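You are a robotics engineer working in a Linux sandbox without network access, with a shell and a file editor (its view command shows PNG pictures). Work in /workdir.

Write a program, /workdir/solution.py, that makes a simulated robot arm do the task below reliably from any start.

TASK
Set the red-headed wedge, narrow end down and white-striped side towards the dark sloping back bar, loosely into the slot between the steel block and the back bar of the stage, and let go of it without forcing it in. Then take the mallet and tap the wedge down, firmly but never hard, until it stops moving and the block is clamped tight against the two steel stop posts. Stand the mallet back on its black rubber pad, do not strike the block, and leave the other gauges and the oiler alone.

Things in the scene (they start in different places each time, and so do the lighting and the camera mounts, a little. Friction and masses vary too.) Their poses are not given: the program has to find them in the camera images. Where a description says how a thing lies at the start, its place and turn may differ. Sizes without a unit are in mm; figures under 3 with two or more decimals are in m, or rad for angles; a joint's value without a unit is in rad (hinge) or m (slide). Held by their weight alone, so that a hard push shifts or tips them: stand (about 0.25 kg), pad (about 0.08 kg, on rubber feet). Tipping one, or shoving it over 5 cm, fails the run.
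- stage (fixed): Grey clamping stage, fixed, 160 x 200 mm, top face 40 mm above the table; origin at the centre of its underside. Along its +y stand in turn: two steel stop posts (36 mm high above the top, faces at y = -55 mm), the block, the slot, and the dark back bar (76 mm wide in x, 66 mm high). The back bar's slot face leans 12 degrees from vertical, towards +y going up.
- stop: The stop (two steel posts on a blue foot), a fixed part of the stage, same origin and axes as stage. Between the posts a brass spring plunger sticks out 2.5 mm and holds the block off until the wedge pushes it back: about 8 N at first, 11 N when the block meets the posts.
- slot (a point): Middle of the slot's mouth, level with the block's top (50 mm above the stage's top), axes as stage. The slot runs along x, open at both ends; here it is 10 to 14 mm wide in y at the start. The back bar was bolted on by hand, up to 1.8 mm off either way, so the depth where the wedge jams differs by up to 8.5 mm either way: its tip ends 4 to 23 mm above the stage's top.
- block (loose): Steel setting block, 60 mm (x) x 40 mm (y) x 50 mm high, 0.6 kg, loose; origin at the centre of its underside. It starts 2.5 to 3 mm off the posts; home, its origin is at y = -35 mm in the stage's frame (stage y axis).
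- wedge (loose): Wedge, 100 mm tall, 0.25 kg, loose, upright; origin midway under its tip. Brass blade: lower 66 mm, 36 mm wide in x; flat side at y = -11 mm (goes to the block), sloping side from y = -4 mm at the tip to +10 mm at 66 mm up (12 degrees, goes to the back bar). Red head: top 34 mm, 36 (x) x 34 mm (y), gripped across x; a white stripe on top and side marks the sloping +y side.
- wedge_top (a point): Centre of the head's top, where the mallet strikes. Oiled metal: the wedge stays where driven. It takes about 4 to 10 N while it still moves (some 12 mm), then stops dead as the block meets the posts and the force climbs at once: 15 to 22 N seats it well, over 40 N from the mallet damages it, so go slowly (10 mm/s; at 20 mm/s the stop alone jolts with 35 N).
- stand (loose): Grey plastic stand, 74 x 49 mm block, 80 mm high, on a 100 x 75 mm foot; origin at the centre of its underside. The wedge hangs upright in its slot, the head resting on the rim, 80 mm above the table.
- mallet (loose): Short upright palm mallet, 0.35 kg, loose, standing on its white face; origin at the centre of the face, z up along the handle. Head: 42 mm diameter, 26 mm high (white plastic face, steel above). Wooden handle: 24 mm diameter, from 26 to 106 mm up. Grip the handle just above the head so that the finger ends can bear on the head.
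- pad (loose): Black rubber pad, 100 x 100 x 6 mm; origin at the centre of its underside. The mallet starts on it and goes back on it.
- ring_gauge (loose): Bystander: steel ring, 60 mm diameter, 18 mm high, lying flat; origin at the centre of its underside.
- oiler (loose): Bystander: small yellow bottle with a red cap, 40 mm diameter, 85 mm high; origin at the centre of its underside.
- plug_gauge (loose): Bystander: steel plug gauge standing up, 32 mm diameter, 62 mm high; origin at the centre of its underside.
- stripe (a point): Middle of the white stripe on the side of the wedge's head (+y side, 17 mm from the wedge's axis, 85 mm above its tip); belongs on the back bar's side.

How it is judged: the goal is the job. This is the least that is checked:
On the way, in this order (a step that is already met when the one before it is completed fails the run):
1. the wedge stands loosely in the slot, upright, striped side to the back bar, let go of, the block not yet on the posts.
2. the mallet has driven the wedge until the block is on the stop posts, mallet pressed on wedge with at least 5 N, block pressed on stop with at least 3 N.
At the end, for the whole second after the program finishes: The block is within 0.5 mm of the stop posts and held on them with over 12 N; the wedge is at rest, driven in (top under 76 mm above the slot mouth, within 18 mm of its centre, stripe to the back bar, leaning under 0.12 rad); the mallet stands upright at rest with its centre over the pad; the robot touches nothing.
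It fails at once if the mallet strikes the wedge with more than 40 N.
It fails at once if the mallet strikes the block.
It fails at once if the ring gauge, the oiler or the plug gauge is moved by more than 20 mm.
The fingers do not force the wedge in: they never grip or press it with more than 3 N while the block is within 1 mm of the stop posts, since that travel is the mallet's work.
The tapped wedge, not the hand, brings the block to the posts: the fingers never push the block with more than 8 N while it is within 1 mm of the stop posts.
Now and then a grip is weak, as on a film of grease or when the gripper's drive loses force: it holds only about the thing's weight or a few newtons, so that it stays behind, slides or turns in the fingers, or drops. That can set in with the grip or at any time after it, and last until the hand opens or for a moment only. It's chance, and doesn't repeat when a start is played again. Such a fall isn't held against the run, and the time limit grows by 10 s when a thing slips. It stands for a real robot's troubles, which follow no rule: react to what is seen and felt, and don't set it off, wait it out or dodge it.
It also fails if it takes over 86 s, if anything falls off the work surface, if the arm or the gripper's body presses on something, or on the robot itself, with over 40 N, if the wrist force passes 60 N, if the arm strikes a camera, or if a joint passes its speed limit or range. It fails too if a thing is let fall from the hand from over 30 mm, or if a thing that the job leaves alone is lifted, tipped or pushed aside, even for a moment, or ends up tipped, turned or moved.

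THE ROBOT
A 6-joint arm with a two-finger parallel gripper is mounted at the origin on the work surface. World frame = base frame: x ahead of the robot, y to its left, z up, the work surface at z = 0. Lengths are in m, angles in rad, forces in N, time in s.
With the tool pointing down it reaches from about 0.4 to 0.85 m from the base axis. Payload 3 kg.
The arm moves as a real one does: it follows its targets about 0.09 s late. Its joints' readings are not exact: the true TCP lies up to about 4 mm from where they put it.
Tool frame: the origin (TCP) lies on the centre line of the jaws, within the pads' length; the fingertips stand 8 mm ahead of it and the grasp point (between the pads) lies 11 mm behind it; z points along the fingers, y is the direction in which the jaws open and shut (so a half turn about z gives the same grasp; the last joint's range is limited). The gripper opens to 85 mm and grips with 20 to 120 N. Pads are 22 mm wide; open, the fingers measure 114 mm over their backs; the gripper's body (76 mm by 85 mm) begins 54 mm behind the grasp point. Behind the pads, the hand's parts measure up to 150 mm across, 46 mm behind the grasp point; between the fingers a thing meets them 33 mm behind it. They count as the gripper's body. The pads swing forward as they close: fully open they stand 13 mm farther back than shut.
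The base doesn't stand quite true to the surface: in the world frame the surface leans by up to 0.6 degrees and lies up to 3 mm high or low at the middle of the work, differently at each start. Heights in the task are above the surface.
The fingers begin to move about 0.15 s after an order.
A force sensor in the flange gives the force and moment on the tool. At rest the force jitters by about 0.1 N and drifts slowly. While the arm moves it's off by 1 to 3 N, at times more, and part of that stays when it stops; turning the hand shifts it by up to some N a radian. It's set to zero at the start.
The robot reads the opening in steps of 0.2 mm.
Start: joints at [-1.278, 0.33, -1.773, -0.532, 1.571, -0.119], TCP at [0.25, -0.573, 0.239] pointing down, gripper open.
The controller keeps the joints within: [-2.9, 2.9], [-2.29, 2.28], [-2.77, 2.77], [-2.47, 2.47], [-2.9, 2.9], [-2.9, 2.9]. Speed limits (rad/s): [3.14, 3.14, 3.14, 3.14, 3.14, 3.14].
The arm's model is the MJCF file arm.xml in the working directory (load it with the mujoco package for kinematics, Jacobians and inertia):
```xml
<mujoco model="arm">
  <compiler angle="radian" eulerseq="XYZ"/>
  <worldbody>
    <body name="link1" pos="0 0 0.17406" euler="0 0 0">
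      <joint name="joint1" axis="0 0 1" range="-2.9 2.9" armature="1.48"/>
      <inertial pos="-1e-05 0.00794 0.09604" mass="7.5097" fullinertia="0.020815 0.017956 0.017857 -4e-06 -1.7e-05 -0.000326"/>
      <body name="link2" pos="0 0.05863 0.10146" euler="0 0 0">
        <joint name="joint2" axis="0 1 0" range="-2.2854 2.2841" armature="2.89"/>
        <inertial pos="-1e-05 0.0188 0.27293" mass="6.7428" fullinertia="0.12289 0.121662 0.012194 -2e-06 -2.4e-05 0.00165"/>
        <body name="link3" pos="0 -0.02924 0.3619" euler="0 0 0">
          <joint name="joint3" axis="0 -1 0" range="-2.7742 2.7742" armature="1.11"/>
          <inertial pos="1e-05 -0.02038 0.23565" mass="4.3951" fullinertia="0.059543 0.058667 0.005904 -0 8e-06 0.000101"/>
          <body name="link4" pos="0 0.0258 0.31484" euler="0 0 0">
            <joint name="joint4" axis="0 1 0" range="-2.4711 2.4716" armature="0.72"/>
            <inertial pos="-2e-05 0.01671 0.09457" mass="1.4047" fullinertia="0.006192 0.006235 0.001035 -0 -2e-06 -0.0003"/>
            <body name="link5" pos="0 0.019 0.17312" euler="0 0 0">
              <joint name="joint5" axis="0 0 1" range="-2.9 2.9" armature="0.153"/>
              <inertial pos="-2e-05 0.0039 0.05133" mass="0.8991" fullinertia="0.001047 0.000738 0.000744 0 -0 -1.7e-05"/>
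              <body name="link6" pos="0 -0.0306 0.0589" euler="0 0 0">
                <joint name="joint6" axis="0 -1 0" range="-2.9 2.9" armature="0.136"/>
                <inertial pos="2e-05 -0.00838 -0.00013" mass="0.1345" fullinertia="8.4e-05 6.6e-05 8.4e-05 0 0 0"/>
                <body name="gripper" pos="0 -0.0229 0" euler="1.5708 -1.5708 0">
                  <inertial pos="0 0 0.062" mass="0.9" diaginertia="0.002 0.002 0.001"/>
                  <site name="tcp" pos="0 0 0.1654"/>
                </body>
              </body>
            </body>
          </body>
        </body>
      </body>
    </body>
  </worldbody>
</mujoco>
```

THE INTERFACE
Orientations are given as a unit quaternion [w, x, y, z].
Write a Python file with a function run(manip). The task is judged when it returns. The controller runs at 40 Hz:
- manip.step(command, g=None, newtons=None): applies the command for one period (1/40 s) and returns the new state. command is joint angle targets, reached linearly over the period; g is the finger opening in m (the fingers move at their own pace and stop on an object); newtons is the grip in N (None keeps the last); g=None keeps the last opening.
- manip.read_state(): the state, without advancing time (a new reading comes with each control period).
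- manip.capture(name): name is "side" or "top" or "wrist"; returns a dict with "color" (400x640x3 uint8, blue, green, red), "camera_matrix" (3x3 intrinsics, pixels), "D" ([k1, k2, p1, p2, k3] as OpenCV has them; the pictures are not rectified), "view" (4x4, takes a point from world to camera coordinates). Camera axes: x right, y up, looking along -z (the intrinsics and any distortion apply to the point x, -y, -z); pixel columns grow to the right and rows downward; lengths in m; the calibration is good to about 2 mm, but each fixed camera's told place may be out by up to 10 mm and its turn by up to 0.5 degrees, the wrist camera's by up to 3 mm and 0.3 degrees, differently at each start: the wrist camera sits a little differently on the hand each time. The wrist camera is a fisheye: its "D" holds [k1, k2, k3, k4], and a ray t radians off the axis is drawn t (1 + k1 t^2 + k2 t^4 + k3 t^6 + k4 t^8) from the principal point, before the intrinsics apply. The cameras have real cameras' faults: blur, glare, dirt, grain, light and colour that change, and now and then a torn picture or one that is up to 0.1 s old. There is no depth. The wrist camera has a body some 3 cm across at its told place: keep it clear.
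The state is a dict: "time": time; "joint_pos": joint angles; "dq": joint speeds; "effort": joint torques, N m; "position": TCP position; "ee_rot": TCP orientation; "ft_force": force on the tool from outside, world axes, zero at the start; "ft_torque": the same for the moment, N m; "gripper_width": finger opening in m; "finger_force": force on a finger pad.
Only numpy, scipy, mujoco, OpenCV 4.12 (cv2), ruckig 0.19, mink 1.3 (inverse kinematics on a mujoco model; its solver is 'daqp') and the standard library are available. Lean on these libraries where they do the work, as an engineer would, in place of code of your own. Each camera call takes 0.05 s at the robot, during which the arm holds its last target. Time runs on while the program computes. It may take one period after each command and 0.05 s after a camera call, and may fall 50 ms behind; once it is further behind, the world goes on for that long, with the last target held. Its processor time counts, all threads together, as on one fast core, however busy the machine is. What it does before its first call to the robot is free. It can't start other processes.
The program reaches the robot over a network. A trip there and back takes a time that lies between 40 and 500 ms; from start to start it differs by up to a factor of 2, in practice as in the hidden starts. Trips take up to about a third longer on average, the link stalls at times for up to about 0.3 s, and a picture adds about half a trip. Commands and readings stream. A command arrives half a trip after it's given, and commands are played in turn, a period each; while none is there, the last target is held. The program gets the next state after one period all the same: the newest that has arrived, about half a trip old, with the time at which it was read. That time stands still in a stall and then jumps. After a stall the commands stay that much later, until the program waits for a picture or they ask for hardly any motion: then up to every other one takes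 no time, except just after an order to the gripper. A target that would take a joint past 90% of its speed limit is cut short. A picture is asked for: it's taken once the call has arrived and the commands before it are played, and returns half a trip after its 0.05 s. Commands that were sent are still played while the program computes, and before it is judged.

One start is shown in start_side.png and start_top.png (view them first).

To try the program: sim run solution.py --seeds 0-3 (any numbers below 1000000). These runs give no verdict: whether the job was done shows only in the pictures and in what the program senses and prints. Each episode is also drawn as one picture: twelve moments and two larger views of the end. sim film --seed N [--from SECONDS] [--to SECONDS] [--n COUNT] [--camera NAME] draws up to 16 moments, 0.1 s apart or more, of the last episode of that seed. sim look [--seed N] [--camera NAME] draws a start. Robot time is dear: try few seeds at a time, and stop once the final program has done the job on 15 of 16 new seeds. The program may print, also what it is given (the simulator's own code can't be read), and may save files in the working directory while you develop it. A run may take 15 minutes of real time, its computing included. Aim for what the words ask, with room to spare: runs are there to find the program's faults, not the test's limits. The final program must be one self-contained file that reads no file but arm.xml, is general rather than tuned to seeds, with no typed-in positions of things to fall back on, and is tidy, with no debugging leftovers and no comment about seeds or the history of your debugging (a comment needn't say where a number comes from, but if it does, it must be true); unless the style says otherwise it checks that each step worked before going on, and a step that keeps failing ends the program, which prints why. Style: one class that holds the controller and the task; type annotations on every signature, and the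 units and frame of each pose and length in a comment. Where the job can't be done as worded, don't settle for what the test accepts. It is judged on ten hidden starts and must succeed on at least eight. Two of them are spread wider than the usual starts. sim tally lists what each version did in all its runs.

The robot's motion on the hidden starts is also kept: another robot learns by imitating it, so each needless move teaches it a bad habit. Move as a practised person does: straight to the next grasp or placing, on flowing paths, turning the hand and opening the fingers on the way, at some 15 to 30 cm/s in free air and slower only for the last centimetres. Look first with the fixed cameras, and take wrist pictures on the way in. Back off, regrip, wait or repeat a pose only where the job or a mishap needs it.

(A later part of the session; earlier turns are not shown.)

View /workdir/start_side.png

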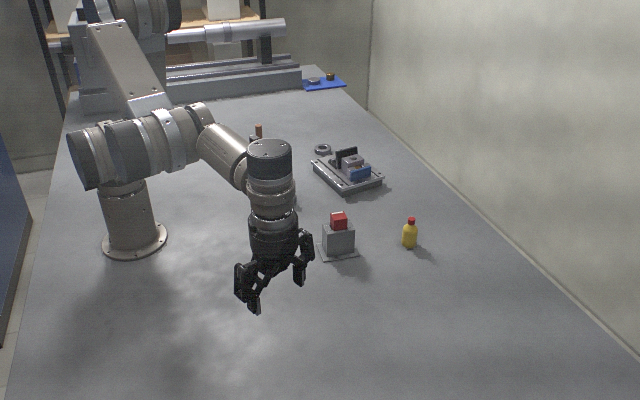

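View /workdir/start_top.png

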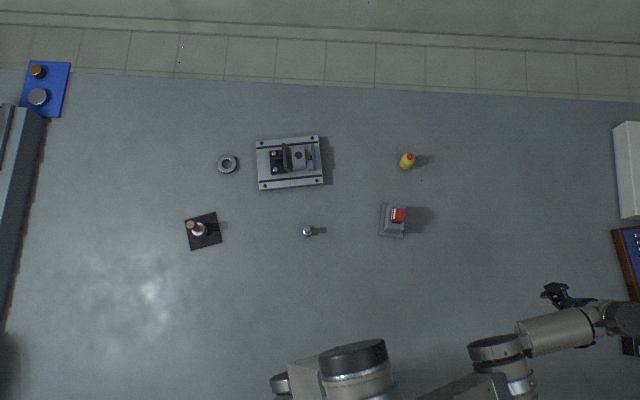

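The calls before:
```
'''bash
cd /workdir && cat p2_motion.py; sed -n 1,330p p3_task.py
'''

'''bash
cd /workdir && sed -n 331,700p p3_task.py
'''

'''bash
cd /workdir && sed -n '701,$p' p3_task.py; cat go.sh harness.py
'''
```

```text


# ------------------------------------------------------------------------------------ motion

PERIOD = 0.025                               # s
SPEED, ACCELERATION, JERK = 0.28, 0.9, 6.0   # along a path in free air: m/s, m/s^2, m/s^3
TURN_ARM = 0.16                              # m of path that one rad of turning counts for
FACE_DOWN = np.diag([1.0, -1.0, -1.0, 1.0])
JOINT_LIMITS = np.array([2.9, 2.28, 2.77, 2.47, 2.9, 2.9]) - 0.1   # rad, either way, less a margin
JOINT_SPEED = 1.8                            # rad/s; a path is slowed where it would ask for more
LEAST_ELBOW = 0.6                            # rad of bend; the arm is singular when stretched out
NEAREST_REACH = 0.4                          # m from the base axis
MOST_LEAN = np.radians(64)                   # of the tool from straight down; the wrist is singular at 90 degrees

OPENING = 0.056                              # m, fingers on the way in to a grasp and out of it
WIDE_OPENING = 0.068                         # m, the same for the upright wedge, round which there is room
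HAND_SPHERES = MM * np.array([               # the hand at OPENING, tool frame: x, y, z, radius
    (0, 0, -105, 44), (0, 0, -150, 42), (0, 0, -190, 48), (0, 0, -235, 48), (69, 14, -135, 22),
    *[(x, side * y, z, radius) for side in (-1, 1) for x, y, z, radius in (
        (-6, 31, 0, 6), (6, 31, 0, 6), (0, 31, -22, 10), (0, 44, -52, 15), (0, 54, -85, 16))]])


def to_coordinates(tool: Array) -> Array:
    """A tool pose as world position (m), lean from straight down (x, y of a rotation vector) and twist (rad).

    The twist is counted from the outward direction, so that blending two poses never winds the last joint up.
    """
    axis = np.cross(-UP, tool[:3, 2])
    lean = unit(axis) * angle_between(-UP, tool[:3, 2])
    level = pose(rotvec=-lean) @ tool
    outward = np.arctan2(tool[1, 3], tool[0, 3])
    twist = (np.arctan2(level[1, 0], level[0, 0]) - outward + np.pi) % (2 * np.pi) - np.pi
    return np.array([*tool[:3, 3], *lean[:2], twist + outward])


def to_pose(coordinates: Array) -> Array:
    """The inverse of to_coordinates."""
    return pose(coordinates[:3], (*coordinates[3:5], 0)) @ pose(rotvec=coordinates[5] * UP) @ FACE_DOWN


def path_lengths(path: Array) -> Array:
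    """Distance (m, turning included) from the start to each row of tool coordinates."""
    steps = np.diff(path, axis=0) * (1, 1, 1, TURN_ARM, TURN_ARM, TURN_ARM)
    return np.concatenate([[0], np.cumsum(np.linalg.norm(steps, axis=1))])


def rounded(corners: Array, cut: float) -> Array:
    """A path of tool coordinates with each corner cut by a parabola that begins up to `cut` (m) before it."""
    corners = corners[np.concatenate([[True], np.diff(path_lengths(corners)) > 1e-6])]
    legs = np.diff(path_lengths(corners))
    share = np.linspace(0, 1, 24)[:, None]
    path = [corners[:1]]
    for i in range(1, len(corners) - 1):
        before = corners[i] + (corners[i - 1] - corners[i]) * min(cut / legs[i - 1], 0.5)
        after = corners[i] + (corners[i + 1] - corners[i]) * min(cut / legs[i], 0.5)
        path.append((1 - share) ** 2 * before + 2 * share * (1 - share) * corners[i] + share ** 2 * after)
    return np.vstack([*path, corners[-1:]])


def round_the_base(start: Array, end: Array) -> list[Array]:
    """A tool pose to pass through if the straight way between two poses comes too near the base, else none."""
    here, there = to_coordinates(start), to_coordinates(end)
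    way = there - here
    share = -(here[:2] @ way[:2]) / (way[:2] @ way[:2] + 1e-9)
    nearest = here + share * way
    if not 0.15 < share < 0.85 or np.linalg.norm(nearest[:2]) > NEAREST_REACH:
        return []
    nearest[:2] = unit(nearest[:2]) * (NEAREST_REACH + 0.015)
    return [to_pose(nearest)]


def tool_in(approach: Vector, camera_side: Vector, tcp: Vector) -> Array:
    """Tool pose with z along `approach`, x towards `camera_side` and the TCP at `tcp` (m), in one frame."""
    z = unit(np.array(approach, float))
    y = unit(np.cross(z, camera_side))
    tool = pose(tcp)
    tool[:3, :3] = np.column_stack([np.cross(y, z), y, z])
    return tool


def lean_of(tool: Array) -> float:
    """Angle (rad) of a tool pose from pointing straight down."""
    return angle_between(-UP, tool[:3, 2])


def at_height(frame: Array, height: float) -> Array:
    """The pose moved vertically to a height (m, world)."""
    return shifted(frame, (height - frame[2, 3]) * UP)


def stand_off(grasp: Array) -> Array:
    """The tool pose on the way in to a grasp from which the wrist camera looks at the thing."""
    return shifted(grasp, -0.055 * grasp[:3, 2] + 0.06 * np.sin(lean_of(grasp)) * UP)


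def circle(count: int) -> Array:
    """Evenly spaced angles (rad) round a full turn."""
    return np.linspace(-np.pi, np.pi, count, endpoint=False)


# ---------------------------------------------------------------------------- grips and rests

BLOCK_AT_START = pose((0, -32.25 * MM, 40 * MM))   # block pose, stage frame
WEDGE_IN_SLOT = pose((0, -1.25 * MM, 66 * MM))     # wedge pose at its middling loose depth, stage frame
MOUTH, BAR_TOP = 90 * MM, 106 * MM                 # stage frame z of the block's top and the back bar's
BAR_SLOPE = np.radians(12)                         # from vertical
WEDGE_TOP = np.array([0, 0, 100 * MM])             # wedge frame
PAD_TOP = 6 * MM                                   # pad frame z
HEAD_GAP = 5 * MM                                  # finger ends above the mallet's head: covers the camera's error
CARRY_HEIGHT = 0.14                                # m, world z of a carried thing's low end: above all loose things

WHOLE_STAGE = [*STAGE, *placed(BLOCK, BLOCK_AT_START), *BACK_BAR]
WIDTH = {"wedge": 0.035, "mallet": 0.023}          # m, fingers when they hold the thing
MARK = {"wedge": (RED, np.array([0, 0, 0.083])),   # most telling paint and its middle (m, the thing's frame)
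        "mallet": (WOOD, np.array([0, 0, 0.066]))}
FLOORS = (0.0, 0.04)                               # m, world z of the table and of the stage's top
RESTS = {                                          # how a fallen thing can come to rest: poses on a floor at z = 0
    "wedge": [pose((0, 0, 18 * MM), (0, np.pi / 2, 0)), pose((0, 0, 18 * MM), (0, -np.pi / 2, 0)),
              pose((0, 0, 11 * MM), (np.radians(85), 0, 0)), pose((0, 0, -4 * MM), (np.radians(-72.5), 0, 0))],
    "mallet": [pose((0, 0, 23 * MM), (np.radians(95), 0, 0)), pose()]}


def is_upright(frame: Array) -> bool:
    return angle_between(frame[:3, 2], UP) < 0.35


def model_of(name: str, frame: Array, held: bool = False) -> list[Solid]:
    """The solids of the wedge or the mallet, as the wrist camera sees it at a pose."""
    if not is_upright(frame):
        return LYING_MALLET if name == "mallet" else WEDGE
    if name == "mallet":
        return MALLET
    return UPRIGHT_WEDGE if held else WEDGE_FROM_ABOVE


def wedge_grips(upright: bool) -> Iterator[tuple[Array, float]]:
    """Tool poses on the wedge's head (wedge frame), each with a cost for being unusual.

    The usual one is from the top across x with the camera on the flat side, where it sees the tip and the
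    block. The others serve a wedge that has fallen over.
    """
    for side, cost in (((0, -1, 0), 0.0), ((0, 1, 0), 4.0), ((1, 0, 0), 6.0), ((-1, 0, 0), 6.0)):
        for tilt in np.radians([0] if upright else [30, -30, 45, -45, 60, -60, 90, -90]):
            approach = np.sin(tilt) * np.array(side) - np.cos(tilt) * UP
            tcp = MARK["wedge"][1] + (3 * MM if upright else -2 * MM) * approach
            yield tool_in(approach, np.cos(tilt) * np.array(side) + np.sin(tilt) * UP, tcp), cost + 2 * abs(tilt)


def mallet_grips(first_side: float) -> Iterator[tuple[Array, float]]:
    """Tool poses on the handle (mallet frame) from 12 sides starting at `first_side` (rad), each with a cost.

    The handle is longer than the hand is deep, so the hand comes in aslant and the handle passes beside
    its body. That brings a corner of each finger end down to just above the head.
    """
    for side, tilt in itertools.product(first_side + circle(12), np.radians([45, 60, 90])):
        ahead = np.array([np.cos(side), np.sin(side), 0])
        approach = np.sin(tilt) * ahead - np.cos(tilt) * UP
        tcp = (26 * MM + HEAD_GAP + 11 * MM * np.sin(tilt) + 8 * MM * np.cos(tilt)) * UP
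        yield tool_in(approach, UP, tcp), 4 * tilt
        yield tool_in(approach, -UP, tcp), 4 * tilt + 4


# -------------------------------------------------------------------------------------- task

class Setback(Exception):
    """A step did not work; the message says why."""


class WedgeTask:
    """The arm's controller and the job it does."""

    def __init__(self, manip: Any) -> None:
        self.manip = manip
        self.arm = mink.Configuration(mujoco.MjModel.from_xml_path("arm.xml"))
        self.tcp_task = mink.FrameTask("tcp", "site", position_cost=1.0, orientation_cost=0.3, lm_damping=1e-2)
        self.state: dict[str, Any] = manip.read_state()
        self.joints = np.array(self.state["joint_pos"])   # rad, last commanded
        self.target = self.tool()                         # tool pose, last commanded
        self.forces: deque[Array] = deque([np.array(self.state["ft_force"])], maxlen=3)   # N, world axes
        self.backlog = 0.0                                # commands queued up by stalls of the link
        self.picture_time = np.inf                        # s, quickest picture so far: gauges the link's delay
        self.poses: dict[str, Array] = {}                 # last known pose of each thing
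        self.homes: dict[str, Array] = {}                 # poses at which wedge and mallet were first gripped
        self.gauges: list[Solid] = []                     # world frame
        self.lost: set[str] = set()                       # things whose pose has to be found anew
        self.held: str | None = None
        self.opening = OPENING                            # m, fingers before and after the present grip
        self.grip = np.eye(4)                             # tool pose in the held thing's frame

    # ---- the job

    def run(self) -> None:
        for goal, step in (("find the parts", self.survey), ("set the wedge", self.set_wedge),
                           ("drive the wedge", self.drive_wedge), ("put the mallet back", self.return_mallet)):
            for _ in range(6):
                try:
                    step()
                    break
                except Setback as setback:
                    print(f"{self.state['time']:.1f} s: trying to {goal}: {setback}")
            else:
                print(f"Stopped: could not {goal}.")
                return
        print("Done: the wedge is driven home and the mallet is back on its pad.")

    def survey(self) -> None:
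        """Find everything roughly with a fixed camera: the top one, and the side one for what that misses."""
        wanted = {   # solids, telling paint, its place (m, own frame) and size (m), height (m, world), yaws (rad)
            "stage": (WHOLE_STAGE, BLUE, (0, -0.077, 0.076), 0.025, 0.0, circle(90)),
            "oiler": (OILER, YELLOW, (0, 0, 0.04), 0.04, 0.0, [0.0]),
            "wedge": (UPRIGHT_WEDGE + STAND, RED, WEDGE_TOP, 0.036, 0.014, circle(30)),
            "pad": (PAD, DARK, (0, 0, PAD_TOP), 0.08, 0.0, circle(15) / 4)}
        overview = self.look("top")
        for name, looks in wanted.items():
            if name not in self.poses and not self.find(overview, name, *looks) \
                    and not self.find(self.look("side"), name, *looks):
                raise Setback(f"cannot see the {name}")
        pad = self.poses["pad"]
        self.poses["mallet"] = search(overview, MALLET, [pose(apply(pad, PAD_TOP * UP))], 0.04, placed(PAD, pad))[0]
        self.poses.update(stand=self.poses["wedge"], block=self.poses["stage"] @ BLOCK_AT_START)
        self.gauges = self.find_gauges(overview)

    def set_wedge(self) -> None:
        """Stand the wedge loosely in the slot and let go of it."""
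        if "wedge" in self.lost:
            self.find_again("wedge")
        if self.held is None:
            if self.wedge_is_set():
                return
            self.pick_up("wedge", [self.poses["stage"] @ WEDGE_IN_SLOT])
        self.travel(self.poses["stage"] @ at_height(WEDGE_IN_SLOT, BAR_TOP + 0.03) @ self.grip, CARRY_HEIGHT)
        picture = self.look("wrist")
        wedge = self.measure_grip(picture)
        seen = self.measure_stage(picture, picture["hand"] + placed(masked(WEDGE), wedge))
        self.lower_into_slot(seen)
        self.let_go()
        self.move(shifted(self.target, 0.055 * UP))
        felt = self.poses["wedge"]
        self.measure("wedge", 2 * MM, np.arange(-0.03, 0.028, 0.003))
        if not self.wedge_is_set():
            raise Setback("the wedge does not stand upright in the slot")
        # Touch gives the height better than the camera, unless the wedge was pushed up in the fingers.
        if self.poses["wedge"][2, 3] < felt[2, 3] + 5 * MM:
            self.poses["wedge"] = felt

    def drive_wedge(self) -> None:
        """Tap the wedge down with the mallet until a tap no longer moves it."""
        top = apply(self.poses["wedge"], WEDGE_TOP)   # m, world
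        strike = self.bring_mallet(top, 0.04)
        zero = self.force(3)
        self.move(shifted(strike, 8 * MM * UP), speed=0.12, end_speed=0.01)
        along_bar = self.poses["stage"][:3, :3] @ (0, -np.tan(BAR_SLOPE), -1)   # the way the wedge slides
        heights, forces = self.tap(zero, 14.0, 0.01, along_bar)
        height, touch = heights[-1], heights[forces > 3][0]
        # Only what comes on top of the force under which the wedge slid presses the block on the posts.
        sliding = forces[heights >= min(height + 1.2 * MM, heights[0])][-4:].mean()
        firm = float(np.clip(sliding + 15, 21, 25))
        for _ in range(5):
            pressed = self.target
            self.move(self.lift_off(7 * MM))
            self.move(shifted(pressed, 3 * MM * UP), end_speed=0.003)
            heights, forces = self.tap(zero, firm - 3, 0.003, -UP)
            sunk, height = height - heights[-1], heights[-1]
            if sunk < MM:
                break
        else:
            raise Setback("the wedge keeps giving way")
        self.poses["wedge"] = shifted(self.poses["wedge"], np.clip(height - top[2], -0.02, 0) * UP)
        print('DBG touch',round((touch-top[2])*1000,1))
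        if height > self.poses["stage"][2, 3] + MOUTH + 0.078:
            raise Setback("the wedge has jammed too high")
        print(f"The wedge slid {(touch - height) / MM:.1f} mm under {sliding:.0f} N; "
              f"the last tap, of {forces.max():.0f} N, moved it {max(sunk, 0) / MM:.1f} mm.")

    def return_mallet(self) -> None:
        """Stand the mallet on its pad, about where it stood, and withdraw."""
        if "mallet" in self.lost:
            self.find_again("mallet")
        if self.held is None and self.mallet_is_back():
            return
        pad = self.poses["pad"]
        home = apply(np.linalg.inv(pad), self.homes["mallet"][:3, 3])   # m, pad frame
        self.set_down(self.bring_mallet(apply(pad, (*np.clip(home[:2], -0.012, 0.012), PAD_TOP)), 0.06))
        self.move(stand_off(self.target))
        self.measure("mallet")
        if not self.mallet_is_back():
            raise Setback("the mallet does not stand on its pad")

    # ---- the wedge

    def wedge_is_set(self) -> bool:
        wedge = np.linalg.inv(self.poses["stage"]) @ self.poses["wedge"]   # stage frame
        top = apply(wedge, WEDGE_TOP)
        return bool(angle_between(wedge[:3, 2], UP) < 0.11 and wedge[1, 1] > 0.9
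                    and np.hypot(*top[:2]) < 0.016 and wedge[2, 3] < MOUTH - 6 * MM)

    def lower_into_slot(self, seen: bool) -> None:
        """Feel the held wedge down until the slot carries it, starting higher if the slot was not just `seen`."""
        stage = self.poses["stage"]
        block_face = apply(np.linalg.inv(stage), self.poses["block"][:3, 3])[1] + 20 * MM   # stage frame y
        zero = self.force(3)

        def tool_at(gap: float, tip: float) -> Array:
            """Tool pose for a gap (m) between wedge and block and a tip height (m, stage frame)."""
            return stage @ pose((0, block_face + 11 * MM + gap, tip)) @ self.grip

        aim = 2.5 * MM   # gap at the mouth: clear of both the block's edge and the back bar
        start = (MOUTH if seen and lean_of(self.target) < 0.2 else BAR_TOP) + 5 * MM   # tip, stage frame z
        for _ in range(4):
            self.move(tool_at(aim, BAR_TOP + 0.012), tool_at(aim, start), speed=0.12, end_speed=0.012)
            tip, give = start, 0.0   # give: m along stage y, yielded to sideways force
            while tip > 50 * MM:
                _, sideways, upward = (self.force(2) - zero) @ stage[:3, :3]
                if upward > min(2.5 + 0.5 * max(-sideways, 0), 6):   # sliding on the back bar alone also lifts
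                    break
                if self.ready():
                    tip -= self.pace() * PERIOD * (0.016 if tip > 76 * MM else 0.012)
                    give += PERIOD * MM * (sideways - np.clip(sideways, -1.2, 1.2))
                self.step(tool_at(np.interp(tip, (MOUTH - 14 * MM, MOUTH - 4 * MM), (aim - 2 * MM, aim)) + give, tip))
                if self.has_slipped():
                    self.lose()
            print('DBG insert tip',round(tip*1000,1),'give',round(give*1000,1),(self.force(2) - zero) @ stage[:3, :3])
            if tip < MOUTH - 11 * MM:
                return
            aim += -5 * MM if tip > BAR_TOP - 10 * MM else 3 * MM   # it met the back bar's top, or the block's
            start = tip + 7 * MM
            self.move(shifted(self.target, 8 * MM * UP))
        raise Setback("the wedge's tip does not find the slot")

    # ---- the mallet

    def mallet_is_back(self) -> bool:
        mallet = np.linalg.inv(self.poses["pad"]) @ self.poses["mallet"]   # pad frame
        return bool(angle_between(mallet[:3, 2], UP) < 0.1 and np.abs(mallet[:2, 3]).max() < 0.034)

    def bring_mallet(self, spot: Array, gap: float) -> Array:
        """Hold the mallet upright, `gap` (m) above a spot (m, world); the tool pose that sets its face on the spot."""
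        if "mallet" in self.lost:
            self.find_again("mallet")
        if self.held is None:
            self.pick_up("mallet", [pose(spot, yaw * UP) for yaw in circle(12)])
        tool = self.choose([([pose(spot, yaw * UP) @ self.grip], 0.0) for yaw in self.held_yaw() + circle(12)])[0]
        self.travel(shifted(tool, gap * UP), apply(self.poses["wedge"], WEDGE_TOP)[2] + 0.075)
        self.measure_grip(self.look("wrist"))
        return pose(spot, self.held_yaw() * UP) @ self.grip

    def held_yaw(self) -> float:
        """Yaw (rad, world) of the held thing if it were set upright the shortest way."""
        thing = self.target @ np.linalg.inv(self.grip)
        return float(np.arctan2(thing[1, 0] - thing[0, 1], thing[0, 0] + thing[1, 1]))

    def tap(self, zero: Array, force: float, speed: float, direction: Array) -> tuple[Array, Array]:
        """Lower the mallet along `direction` (world) at `speed` (m/s) until it meets `force` (N above `zero`).

        Returns the heights of its face (m, world z) and the forces (N) from the start until it is at rest.
        """
        lowest = self.poses["stage"][2, 3] + 0.168   # TCP, world z: past the deepest wedge, short of the back bar
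        heights, forces = [], []
        touch, rested = -np.inf, 0   # face height (m, world z) at first contact; periods since the force was met
        while rested < 8:
            heights.append(self.poses["mallet"][2, 3])
            forces.append((self.force(1) - zero)[2])
            if forces[-1] > 2.5:
                touch = max(touch, heights[-1])
            if self.has_slipped():
                self.lose()
            if self.target[2, 3] < lowest:
                self.move(shifted(self.target, 0.05 * UP))
                raise Setback("the mallet finds no resistance")
            if not self.ready():
                self.step()
            elif max(forces) > force:
                rested += 1
                self.step()
            else:
                advance = min(speed, 0.005) if heights[-1] < touch - 4 * MM else speed   # slower towards the stop
                self.step(shifted(self.target, advance * self.pace() * PERIOD * direction))
        return np.array(heights), np.array(forces)

    # ---- gripping

    def pick_up(self, name: str, destinations: Sequence[Array]) -> None:
        """Grip a thing so that it can be brought to one of some poses (world)."""
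        thing = self.poses[name]
        if name == "wedge":
            grips = wedge_grips(is_upright(thing))
        else:
            down = -UP @ thing[:3, :3]   # mallet frame
            grips = mallet_grips(0.0 if is_upright(thing) else float(np.arctan2(down[1], down[0])))
        level = [(grip, cost) for grip, cost in grips
                 if abs((thing @ grip)[2, 1]) < 0.35 and lean_of(thing @ grip) < MOST_LEAN]
        options = [([thing @ grip, place @ grip], cost) for grip, cost in level for place in destinations]
        try:
            grasp = self.choose(options, name)[0]
        except Setback:
            if is_upright(thing):
                raise
            self.lay_better(name, [grip for grip, _ in level if lean_of(thing @ grip) < 0.4])
            raise Setback(f"the fallen {name} had to be laid down better first") from None
        self.take(name, grasp)

    def take(self, name: str, grasp: Array) -> None:
        """Go to a grasp (tool pose), correcting it by a wrist picture on the way in, and close the fingers."""
        expected = self.poses[name]
        upright = is_upright(expected)
        self.opening = WIDE_OPENING if name == "wedge" and upright else OPENING
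        self.step(opening=self.opening)
        self.travel(stand_off(grasp), self.free_height(grasp))
        self.measure(name, 0.03 if upright else 0.012)
        thing = self.poses[name]
        if name == "wedge" and name not in self.homes:
            error = (thing - expected)[:3, 3] * (1, 1, 0)   # m, world: the fixed camera's, much the same everywhere
            self.poses = {key: shifted(frame, error) for key, frame in self.poses.items()}
            self.poses.update(wedge=thing, stand=thing)
            self.gauges = placed(self.gauges, pose(error))
        self.homes.setdefault(name, thing)
        if Rotation.from_matrix(thing[:3, :3].T @ expected[:3, :3]).magnitude() > 1.5:
            raise Setback(f"seen from nearby, the {name} faces the other way")
        grasp = thing @ np.linalg.inv(expected) @ grasp
        if not upright and np.isinf(self.crowding(grasp, self.scenery(name) + self.gauges)):
            raise Setback(f"seen from nearby, the {name} leaves no room for this grip")
        self.move(shifted(grasp, 0.55 * (stand_off(grasp) - grasp)[:3, 3]), grasp, speed=0.16)
        width = self.close_fingers(35 if upright else 70)
        if abs(width - WIDTH[name]) > 4 * MM:
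            self.lost.add(name)
            self.let_go()
            self.move(stand_off(self.target))
            raise Setback(f"the fingers closed to {width / MM:.0f} mm, which is not the {name}")
        self.held, self.grip = name, np.linalg.inv(thing) @ self.tool()
```

```text
    def close_fingers(self, newtons: float) -> float:
        """Close the fingers until they stop; the opening (m) at which they did."""
        self.step(opening=0.0, newtons=newtons)
        width, moved_at = self.state["gripper_width"], np.inf
        for _ in range(80):
            self.step()
            if self.state["gripper_width"] < width - 0.5 * MM:
                width, moved_at = self.state["gripper_width"], self.state["time"]
            if self.state["time"] > moved_at + 0.07:
                break
        return width

    def lay_better(self, name: str, grips: Sequence[Array]) -> None:
        """Lay a fallen thing in the clear with its top end outwards, so that the arm can raise it.

        `grips` are tool poses in the thing's frame that come from above.
        """
        thing, obstacles = self.poses[name], self.scenery(name) + self.gauges
        turn = np.arctan2(thing[1, 3], thing[0, 3]) - np.arctan2(thing[1, 2], thing[0, 2])
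        options = []
        for x, y, extra in itertools.product((0, -0.1, 0.1), (0, -0.1, 0.1), (0, -0.6, 0.6)):
            laid = shifted(turned(thing, MARK[name][1], [turn + extra])[0], (x, y, 0))
            corners = np.vstack([solid[0] for solid in placed(model_of(name, laid), laid)])
            drop = -FLOORS[1] * UP * (corners[:, 2].min() > 0.02)   # it lay on the stage
            room = distances(corners + drop, obstacles).min()
            if room > 0.025 and 0.42 < np.linalg.norm(laid[:2, 3]) < 0.68:
                cost = 5 * np.hypot(x, y) + 2 * abs(extra) + 0.1 / room
                options += [([thing @ grip, shifted(laid, drop) @ grip], cost) for grip in grips]
        grasp, release = self.choose(options, name)
        self.take(name, grasp)
        release = shifted(release, (self.target - grasp)[2, 3] * UP)
        self.travel(shifted(release, 0.03 * UP), CARRY_HEIGHT)
        self.settle()
        self.set_down(release)
        self.move(at_height(self.target, 0.15))
        self.lost.add(name)

    def set_down(self, rest: Array) -> None:
        """Lower the held thing to about a tool pose until it is felt to stand, and let go."""
        zero = self.force(3)
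        self.move(shifted(rest, 0.02 * UP), shifted(rest, 5 * MM * UP), speed=0.15, end_speed=0.006)
        while (self.force(1) - zero)[2] < 2.5 and self.target[2, 3] > rest[2, 3] - 8 * MM:
            self.step(shifted(self.target, -0.006 * self.pace() * PERIOD * self.ready() * UP))
        self.let_go()

    def let_go(self) -> None:
        self.held = None
        self.step(opening=self.opening)
        for _ in range(80):
            if self.state["gripper_width"] > OPENING - 0.012:
                return
            self.step()
        raise Setback("the fingers do not open")

    def has_slipped(self) -> bool:
        return self.held is not None and self.state["gripper_width"] < WIDTH[self.held] - 8 * MM

    def lose(self) -> None:
        """Give up the thing that has left the fingers."""
        name, self.held = self.held, None
        self.lost.add(name)
        self.let_go()
        self.move(at_height(self.target, max(self.target[2, 3], 0.2)))
        raise Setback(f"the {name} slipped out of the fingers")

    # ---- seeing

    def look(self, camera: str) -> Picture:
        """A picture taken with the arm at rest, with the tool's pose and the hand's solids (world) added."""
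        self.settle()
        asked = self.state["time"]
        picture = prepare(self.manip.capture(camera))
        self.state, self.backlog = self.manip.read_state(), 0.0
        self.forces.append(np.array(self.state["ft_force"]))
        self.picture_time = min(self.picture_time, self.state["time"] - asked)
        tool = self.tool()
        return {**picture, "tool": tool, "hand": placed(hand_solids(self.state["gripper_width"]), tool)}

    def scenery(self, without: str | None = None) -> list[Solid]:
        """Solids (world) of all things at known places, but for one."""
        parts = {"stage": WHOLE_STAGE, "stand": STAND, "pad": PAD, "oiler": OILER, "wedge": WEDGE, "mallet": MALLET}
        return [solid for name, part in parts.items() if name not in (without, self.held, *self.lost)
                for solid in placed(part, self.poses[name])]

    def background(self, picture: Picture, name: str, place: Array) -> list[Solid]:
        """The hand and the solids (world) near a place (m, world) that may hide or set off the named thing."""
        return picture["hand"] + [solid for solid in self.scenery(name)
                                  if np.linalg.norm((solid[0].mean(axis=0) - place)[:2]) < 0.13]

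    def find(self, picture: Picture, name: str, part: Sequence[Solid], paint: Vector, mark: Vector, size: float,
             height: float, yaws: Vector) -> bool:
        """Search a fixed camera's picture for a standing thing (see survey for the arguments) and note its pose."""
        rest, best, best_quality = pose(height * UP), None, 0.55
        for spot in spots(picture, paint, height + mark[2], size, 5):
            if any(np.linalg.norm((spot - frame[:3, 3])[:2]) < (0.09 if other == "stage" else 0.05)
                   for other, frame in self.poses.items()):
                continue
            start, score = search(picture, part, turned(shifted(rest, spot - apply(rest, mark)), mark, yaws), 0.02)
            found, quality = fit(picture, part, start, ON_TABLE)
            print('DBG find',name,round(score,2),round(quality,2)) if getattr(self,'V',0) else 0
            if quality > best_quality and score > 0.35:
                best, best_quality = found, quality
            if quality > 0.75 and score > 0.5:
                break
        if best is not None:
            self.poses[name] = best
        return best is not None

    def find_gauges(self, picture: Picture) -> list[Solid]:
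        """Keep-out cylinders (world) round the two gauges: the sharpest details away from all known things."""
        grid, tones = ground_map(picture, 0.02)
        detail = np.abs(cv2.GaussianBlur(tones[..., 0], (0, 0), 0.8) - cv2.GaussianBlur(tones[..., 0], (0, 0), 2))
        for name, half_x, half_y in (("stage", 0.1, 0.12), ("stand", 0.075, 0.075), ("pad", 0.075, 0.075),
                                     ("oiler", 0.045, 0.045)):
            local = np.abs(apply(np.linalg.inv(self.poses[name]), grid))
            detail[(local[..., 0] < half_x) & (local[..., 1] < half_y)] = 0
        return [rod(*place[:2] / MM, 30, (0, 62), GREY) for place in peaks(grid, cv2.GaussianBlur(detail, (0, 0), 4), 2)]

    def best_fit(self, picture: Picture, name: str, groups: Sequence[Sequence[Array]], reach: float,
                 spread: Vector) -> tuple[Array, float]:
        """The pose of the wedge or mallet, and its quality, from groups of guessed poses (see search and fit)."""
        starts = []
        for guesses in groups:
            part, others = model_of(name, guesses[0]), self.background(picture, name, guesses[0][:3, 3])
            start, score = search(picture, part, guesses, reach, others)
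            if len(outline(picture, part, start, others)[0]) > 0.5 * len(outline(picture, part, start, ())[0]):
                starts.append((start, score, part, others))
        starts.sort(key=lambda start: -start[1])
        fits = [(*fit(picture, part, start, spread if is_upright(start) else ANY_REST, others), score)
                for start, score, part, others in starts[:4] if score >= 0.7 * starts[0][1] > 0]
        print('DBG fits',name,[(_sh(f[0]),round(s[1],2),round(f[1],2)) for f,s in zip(fits,starts)])
        thing, quality, _ = max(fits, key=lambda found: found[1] + 2 * found[2], default=(groups[0][0], 0.0, 0.0))
        return pose(thing[:3, 3]) if name == "mallet" and is_upright(thing) else thing, quality

    def measure(self, name: str, reach: float = 0.03, heights: Vector = (0.0,)) -> None:
        """Update a thing's pose by the wrist camera, within `reach` (m) sideways and at some height errors (m)."""
        for _ in range(2):
            picture = self.look("wrist")
            thing = self.poses[name]
            spread = np.array([0.01, 0.01, 0.003, 0.02, 0.02, 0.1])
            if name not in self.homes or name == "mallet":
                spread[3:5] = 0.004
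            if name == "mallet" and is_upright(thing) and np.linalg.norm((thing - self.poses["pad"])[:2, 3]) < 0.05:
                thing, spread[2] = self.measure_pad(picture), 0.7 * MM
            yaws = (0.0,) if name == "mallet" and is_upright(thing) else (0.0, -0.15, 0.15)
            if name == "wedge":   # the stripe may be on either side
                faces = [thing, thing @ pose(rotvec=np.pi * UP)]
            else:                 # and a lying mallet's head at either end
                faces = turned(thing, MARK[name][1], [0.0] if is_upright(thing) else [0.0, np.pi])
            groups = [[shifted(guess, z * UP) for guess in turned(face, MARK[name][1], yaws) for z in heights]
                      for face in faces]
            found, quality = self.best_fit(picture, name, groups, reach, spread)
            if quality > 0.45:
                self.poses[name] = found
                return
        self.lost.add(name)
        raise Setback(f"the {name} is not where it was expected")

    def measure_pad(self, picture: Picture) -> Array:
        """Update the pad's pose from a wrist picture; the expected pose of the mallet that stands on it."""
        pad, mallet = self.poses["pad"], self.poses["mallet"]
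        others = picture["hand"] + placed(masked(MALLET), mallet)
        start = search(picture, PAD, turned(pad, (0, 0, 0), (0, -0.04, 0.04)), 0.025, others)[0]
        mallet = shifted(mallet, (start - pad)[:3, 3])
        found, quality = fit(picture, PAD, start, (0.01, 0.01, 0.004, 0.005, 0.005, 0.1),
                             picture["hand"] + placed(masked(MALLET), mallet))
        print('DBG pad',_sh(found),round(quality,2))
        if quality > 0.5:
            self.poses["pad"] = found
        return at_height(mallet, self.poses["pad"][2, 3] + PAD_TOP)

    def measure_grip(self, picture: Picture) -> Array:
        """Update the grip from a wrist picture, since the thing may have slid or turned; its pose (world)."""
        if self.has_slipped():
            self.lose()
        tool = picture["tool"]
        thing = tool @ np.linalg.inv(self.grip)
        part, others = model_of(self.held, thing, held=True), self.background(picture, self.held, thing[:3, 3])
        slides = np.arange(-0.027 if self.held == "wedge" else -0.06, 0.007, 0.003)   # m, along the thing's axis
        spread = (0.003, 0.003, 0.002, 0.005, 0.02, 0.005)   # tool frame: only the jaws' axis lets it turn
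        found, quality = fit(picture, part, thing, spread, others, tool)
        for turns, margin in (((0,), 0.12), ((-0.08, 0.08, -0.16, 0.16, -0.24, 0.24), 0.3)):
            if quality + margin < 1:
                guesses = [tool @ pose(rotvec=(0, turn, 0)) @ np.linalg.inv(self.grip) @ pose(slide * UP)
                           for turn in turns for slide in slides]
                rival = fit(picture, part, search(picture, part, guesses, 0.002, others)[0], spread, others, tool)
                print('DBG grip',self.held,_sh(np.linalg.inv(thing)@found),round(quality,2),_sh(np.linalg.inv(thing)@rival[0]),round(rival[1],2))
                if rival[1] > quality + margin:
                    found, quality = rival
        if quality < 0.3:
            raise Setback(f"cannot make out the {self.held} in the fingers")
        self.grip = np.linalg.inv(found) @ tool
        return found

    def measure_stage(self, picture: Picture, cover: Sequence[Solid]) -> bool:
        """Update the poses of stage and block from a wrist picture, unless `cover` (world) hides too much."""
        stage = self.poses["stage"]
        if len(outline(picture, STAGE, stage, cover)[0]) < 70:
            return False
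        start = search(picture, WHOLE_STAGE, turned(stage, (0, 0, 0), (0, -0.02, 0.02)), 0.025, cover)[0]
        stage, quality = fit(picture, STAGE, start, (0.01, 0.01, 0.004, 0.005, 0.005, 0.05),
                             [*cover, *placed(masked(WHOLE_STAGE[len(STAGE):]), start)])
        if quality > 0.5:
            self.poses["stage"] = stage
            self.poses["block"] = fit(picture, BLOCK, stage @ BLOCK_AT_START, (0.004, 0.001, 1e-4, 1e-4, 1e-4, 0.005),
                                      [*cover, *placed(STAGE + BACK_BAR, stage)], stage)[0]
            print('DBG slot',_sh(stage),round(quality,2),_sh(np.linalg.inv(stage)@self.poses["block"]))
        return quality > 0.5

    def find_again(self, name: str) -> None:
        """Find a thing that has slipped: first where it can have stayed behind, then lying about."""
        twist, place = to_coordinates(self.target)[5], self.poses[name][:2, 3]   # rad; m, world
        behind = place - 0.06 * np.array([np.cos(twist), np.sin(twist)])   # so that the hand does not hide the place
        above = to_pose(np.array([*behind, max(self.target[2, 3] + 0.03, 0.26), 0, 0, twist]))
        aside = pose(rotvec=(0.5 if place[1] < 0 else -0.5) * UP) @ above
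        for view, camera in ((None, "wrist"), (above, "wrist"), (aside, "top"), (aside, "side")):
            if view is not None and np.isfinite(self.crowding(view, ())):
                self.move(view)
            picture = self.look(camera)
            groups = [[self.homes.get(name, self.poses[name])]]
            if name == "mallet":
                groups.append([pose(apply(self.poses["wedge"], WEDGE_TOP))])
            else:
                if camera == "wrist":
                    self.measure_stage(picture, picture["hand"])
                in_slot = self.poses["stage"] @ WEDGE_IN_SLOT
                groups.append([shifted(in_slot, z * UP) for z in (0, -0.008, 0.008)])
            if view is not None:
                groups += self.fallen_guesses(picture, name)
            thing, quality = self.best_fit(picture, name, groups, 0.02, (0.01, 0.01, 0.003, 0.02, 0.02, 0.1))
            if quality > 0.62:
                self.poses[name] = thing
                self.lost.discard(name)
                return
        raise Setback(f"cannot find the {name}")

    def fallen_guesses(self, picture: Picture, name: str) -> Iterator[list[Array]]:
        """Groups of poses in which a fallen thing may rest where a picture shows its colour."""
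        paint, mark = MARK[name]
        known = self.scenery(name) + picture["hand"]
        for spot in spots(picture, paint, 0.025, 0.03, 4):
            hit = first_hits(known, picture["eye"], spot[None])[0]
            if hit >= 0 and known[hit][2][1:].any():   # the colour belongs to something else
                continue
            for floor, rest in itertools.product(FLOORS, RESTS[name]):
                rest, ray = shifted(rest, floor * UP), spot - picture["eye"]
                middle = apply(rest, mark)
                place = spot + ray * (middle[2] - spot[2]) / ray[2]
                on_stage = np.all(np.abs(apply(np.linalg.inv(self.poses["stage"]), place)[:2]) < (0.085, 0.105))
                if on_stage == (floor > 0):
                    yield turned(shifted(rest, place - middle), mark, [0.0] if is_upright(rest) else circle(30))

    # ---- planning

    def solve(self, tool: Array, seed: Array, rounds: int) -> Array:
        """Joint angles (rad) for a tool pose, by inverse kinematics from `seed` (rad)."""
        self.arm.update(seed)
        self.tcp_task.set_target(mink.SE3.from_matrix(tool))
        for _ in range(rounds):
            self.arm.integrate_inplace(mink.solve_ik(self.arm, [self.tcp_task], 1.0, "daqp", damping=1e-6), 1.0)
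        return self.arm.q.copy()

    def crowding(self, tool: Array, obstacles: Sequence[Solid]) -> float:
        """A cost for coming near obstacles (world) or the table at a tool pose; infinite if it cannot be taken."""
        if lean_of(tool) > MOST_LEAN:
            return np.inf
        joints, here, there = self.joints, to_coordinates(self.target), to_coordinates(tool)
        for share in (0.25, 0.5, 0.75, 1.0):
            joints = self.solve(to_pose(here + share * (there - here)), joints, 4 if share == 1 else 2)
        if np.linalg.norm(self.tcp_task.compute_error(self.arm)) > MM or np.any(np.abs(joints) > JOINT_LIMITS) \
                or joints[2] > -LEAST_ELBOW:
            return np.inf
        fourth, fifth = self.arm.data.body("link4"), self.arm.data.body("link5")
        axle = fourth.xmat.reshape(3, 3)[:, 1]
        centres = np.vstack([apply(tool, HAND_SPHERES[:, :3]), fifth.xpos, (fourth.xpos + fifth.xpos) / 2,
                             fourth.xpos + 0.03 * axle, fourth.xpos - 0.06 * axle])
        radii = np.concatenate([HAND_SPHERES[:, 3], (0.05, 0.05, 0.062, 0.062)])
        above_table = centres[:, 2] - np.where(radii > 0.049, 0.025, 0)   # the arm also has to swing over things
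        gaps = np.minimum(above_table, distances(centres, obstacles)) - radii
        return np.inf if gaps.min() < MM else float(2 * np.maximum(1 - gaps / radii, 0).sum())

    def choose(self, options: Sequence[tuple[list[Array], float]], gripping: str | None = None) -> list[Array]:
        """Of several series of tool poses, each with a cost of its own, the one with least turning and most room."""
        def turning(option: tuple[list[Array], float]) -> float:
            series = np.array([to_coordinates(tool)[3:] for tool in (self.target, *option[0])])
            return float(np.linalg.norm(np.diff(series, axis=0), axis=1).sum()) + option[1]

        obstacles = self.scenery(gripping) + self.gauges
        known: dict[bytes, float] = {}
        best, least = None, np.inf
        for cost, tools in sorted(((turning(option), option[0]) for option in options), key=lambda pair: pair[0]):
            for tool in tools:
                if cost < least:
                    if tool.tobytes() not in known:
                        known[tool.tobytes()] = self.crowding(tool, obstacles)
                    cost += known[tool.tobytes()]
            if cost < least:
                best, least = tools, cost
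        print('DBG choose',len(options),len(known),round(least,2),best and [np.degrees(to_coordinates(t)[3:]).round() for t in best])
        if best is None:
            raise Setback("there is no room for the hand")
        return best

    def free_height(self, goal: Array) -> float:
        """TCP height (m, world) at which the empty hand can cross to a tool pose over everything on the way."""
        start, way = self.target[:2, 3], (goal - self.target)[:2, 3]
        if np.linalg.norm(way) < 0.07:
            return 0.0
        corners = np.vstack([solid[0] for solid in self.scenery()])
        along = np.clip((corners[:, :2] - start) @ way / (way @ way), 0, 1)
        near = np.linalg.norm(corners[:, :2] - start - along[:, None] * way, axis=1) < 0.12
        return float(corners[near, 2].max(initial=0.07)) + 0.035

    # ---- moving

    def tool(self) -> Array:
        """The tool's pose as last read."""
        return pose(self.state["position"], Rotation.from_quat(self.state["ee_rot"], scalar_first=True).as_rotvec())

    def force(self, samples: int) -> Array:
        """Mean of the latest force readings (N, world axes)."""
        return np.mean(list(self.forces)[-samples:], axis=0)

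    def ready(self) -> bool:
        """Whether the link is up to date, so that it is safe to press on."""
        return self.backlog < 1.5

    def pace(self) -> float:
        """Share of the usual speed for feeling a contact: less on a slow link."""
        return min(1.0, 0.2 / (self.picture_time + 0.04))

    def step(self, target: Array | None = None, opening: float | None = None, newtons: float | None = None) -> None:
        """One control period towards a tool pose (None holds), with a finger opening (m) and grip (N) if given."""
        holding = target is None or np.array_equal(target, self.target)
        if not holding:
            self.target, self.joints = target, self.solve(target, self.joints, 2)
        read_at, self.state = self.state["time"], self.manip.step(self.joints, opening, newtons)
        if self.held is not None and not self.has_slipped():
            self.poses[self.held] = self.tool() @ np.linalg.inv(self.grip)
        if self.state["time"] == read_at:
            self.backlog += 1
        else:
            self.forces.append(np.array(self.state["ft_force"]))
        if holding:   # the robot skips every other command that asks for no motion until it has caught up
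            self.backlog = max(self.backlog - 0.5, 0)

    def settle(self) -> None:
        """Hold until the arm has caught up with its target."""
        for _ in range(60):
            if np.linalg.norm(self.state["position"] - self.target[:3, 3]) < 3 * MM \
                    and np.abs(self.state["dq"]).max() < 0.035:
                return
            self.step()

    def lift_off(self, height: float) -> Array:
        """The tool pose raised by a height (m) with the shoulder joint alone.

        The joints break free of their friction one by one, so a straight lift can at first press harder.
        """
        self.arm.update(self.joints - np.eye(6)[1] * height / np.linalg.norm(self.target[:2, 3]))
        return self.arm.get_transform_frame_to_world("tcp", "site").as_matrix()

    def travel(self, goal: Array, floor: float) -> None:
        """Cross to a tool pose with the TCP, or the origin of the held thing, no lower than `floor` (m, world z)."""
        if self.held is not None:
            floor += (goal[:3, :3] @ self.grip[:3, :3].T @ self.grip[:3, 3])[2]
        if np.linalg.norm((goal - self.target)[:2, 3]) < 0.03 and goal[:3, 2] @ self.target[:3, 2] > 0.95:
            floor = max(goal[2, 3], self.target[2, 3])
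        start, end = (at_height(tool, floor) if tool[2, 3] < floor - 5 * MM else tool for tool in (self.target, goal))
        unload = [self.lift_off(0.012)] if self.held == "mallet" and self.force(1)[2] > 10 else []
```

```text
        self.move(*unload, start, *round_the_base(start, end), end, goal)

    def move(self, *tools: Array, speed: float = SPEED, end_speed: float = 0.0) -> None:
        """Flow through tool poses at up to `speed` (m/s), ending at `end_speed`; brake if the held thing is lost."""
        path = rounded(np.array([to_coordinates(tool) for tool in (self.target, *tools)]), 0.07)
        lengths = path_lengths(path)
        if lengths[-1] < 0.5 * MM:
            return
        timer, goal, now = ruckig.Ruckig(1, PERIOD), ruckig.InputParameter(1), ruckig.OutputParameter(1)
        goal.current_position, goal.target_position, goal.target_velocity = [0.0], [lengths[-1]], [end_speed]
        goal.max_velocity, goal.max_acceleration, goal.max_jerk = [speed], [ACCELERATION], [JERK]
        result = ruckig.Result.Working
        while result == ruckig.Result.Working:
            if self.has_slipped():
                goal.control_interface, goal.target_velocity = ruckig.ControlInterface.Velocity, [0.0]
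            result = timer.update(goal, now)
            now.pass_to_input(goal)
            before = self.joints
            self.step(to_pose(np.array([np.interp(now.new_position[0], lengths, column) for column in path.T])))
            haste = np.abs(self.joints - before).max() / PERIOD / JOINT_SPEED
            goal.max_velocity = [np.clip(now.new_velocity[0] / haste, 0.05, speed) if haste > 0.5 else speed]
        if self.has_slipped():
            self.lose()


def run(manip: Any) -> None:
    WedgeTask(manip).run()
#!/bin/bash
cat p1_vision.py p2_motion.py p3_task.py harness.py $2 > dev.py
sim run dev.py --seeds $1 > last.txt 2>&1; cat last.txt | grep -v KEY
python - <<'P'
import re,os
t=open('last.txt').read()
for m in re.finditer(r'seed (\d+):(?:(?!seed \d+:).)*?KEY (\S+)',t,re.S):
    os.rename(f'data/r_{m[2]}.pkl',f'data/r{m[1]}.pkl')
P


import pickle as _pk
_run=run
np.set_printoptions(suppress=True,precision=2,linewidth=200)
def _sh(T): return np.r_[T[:3,3]*1000,Rotation.from_matrix(T[:3,:3]).as_euler('xyz',degrees=True)].round(1)
_TRACE=('take','lower_into_slot','tap','set_down','let_go','lose','find_again','travel','lay_better')
class _Spy:
    def __init__(s,m): s.m=m;s.log=[];s.pics=[];s.marks=[]
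    def step(s,q,g=None,n=None):
        st=s.m.step(q,g,n);s.log.append((np.array(q),g,st));return st
    def read_state(s): return s.m.read_state()
    def capture(s,n):
        p=s.m.capture(n);s.pics.append({**p,'name':n,'s':s.m.read_state(),'i':len(s.log)});return p
    def mark(s,n): s.marks.append((n,len(s.log)))
def run(manip):
    s=_Spy(manip)
    import functools
    for n in [k for k in vars(WedgeTask) if k in globals().get('_TRACE',())]:
        def wrap(f,n):
            def g(*a,**k):
                s.mark(n);r=f(*a,**k);s.mark('/'+n);return r
            return g
        if not hasattr(WedgeTask,'_o'+n): setattr(WedgeTask,'_o'+n,getattr(WedgeTask,n))
        setattr(WedgeTask,n,wrap(getattr(WedgeTask,'_o'+n),n))
    try: _run(s)
    finally:
        k=f"{s.pics[0]['view'][0,0]:.5f}";print('KEY',k)
        _pk.dump(dict(log=s.log,pics=s.pics,marks=s.marks),open(f'data/r_{k}.pkl','wb'))
```

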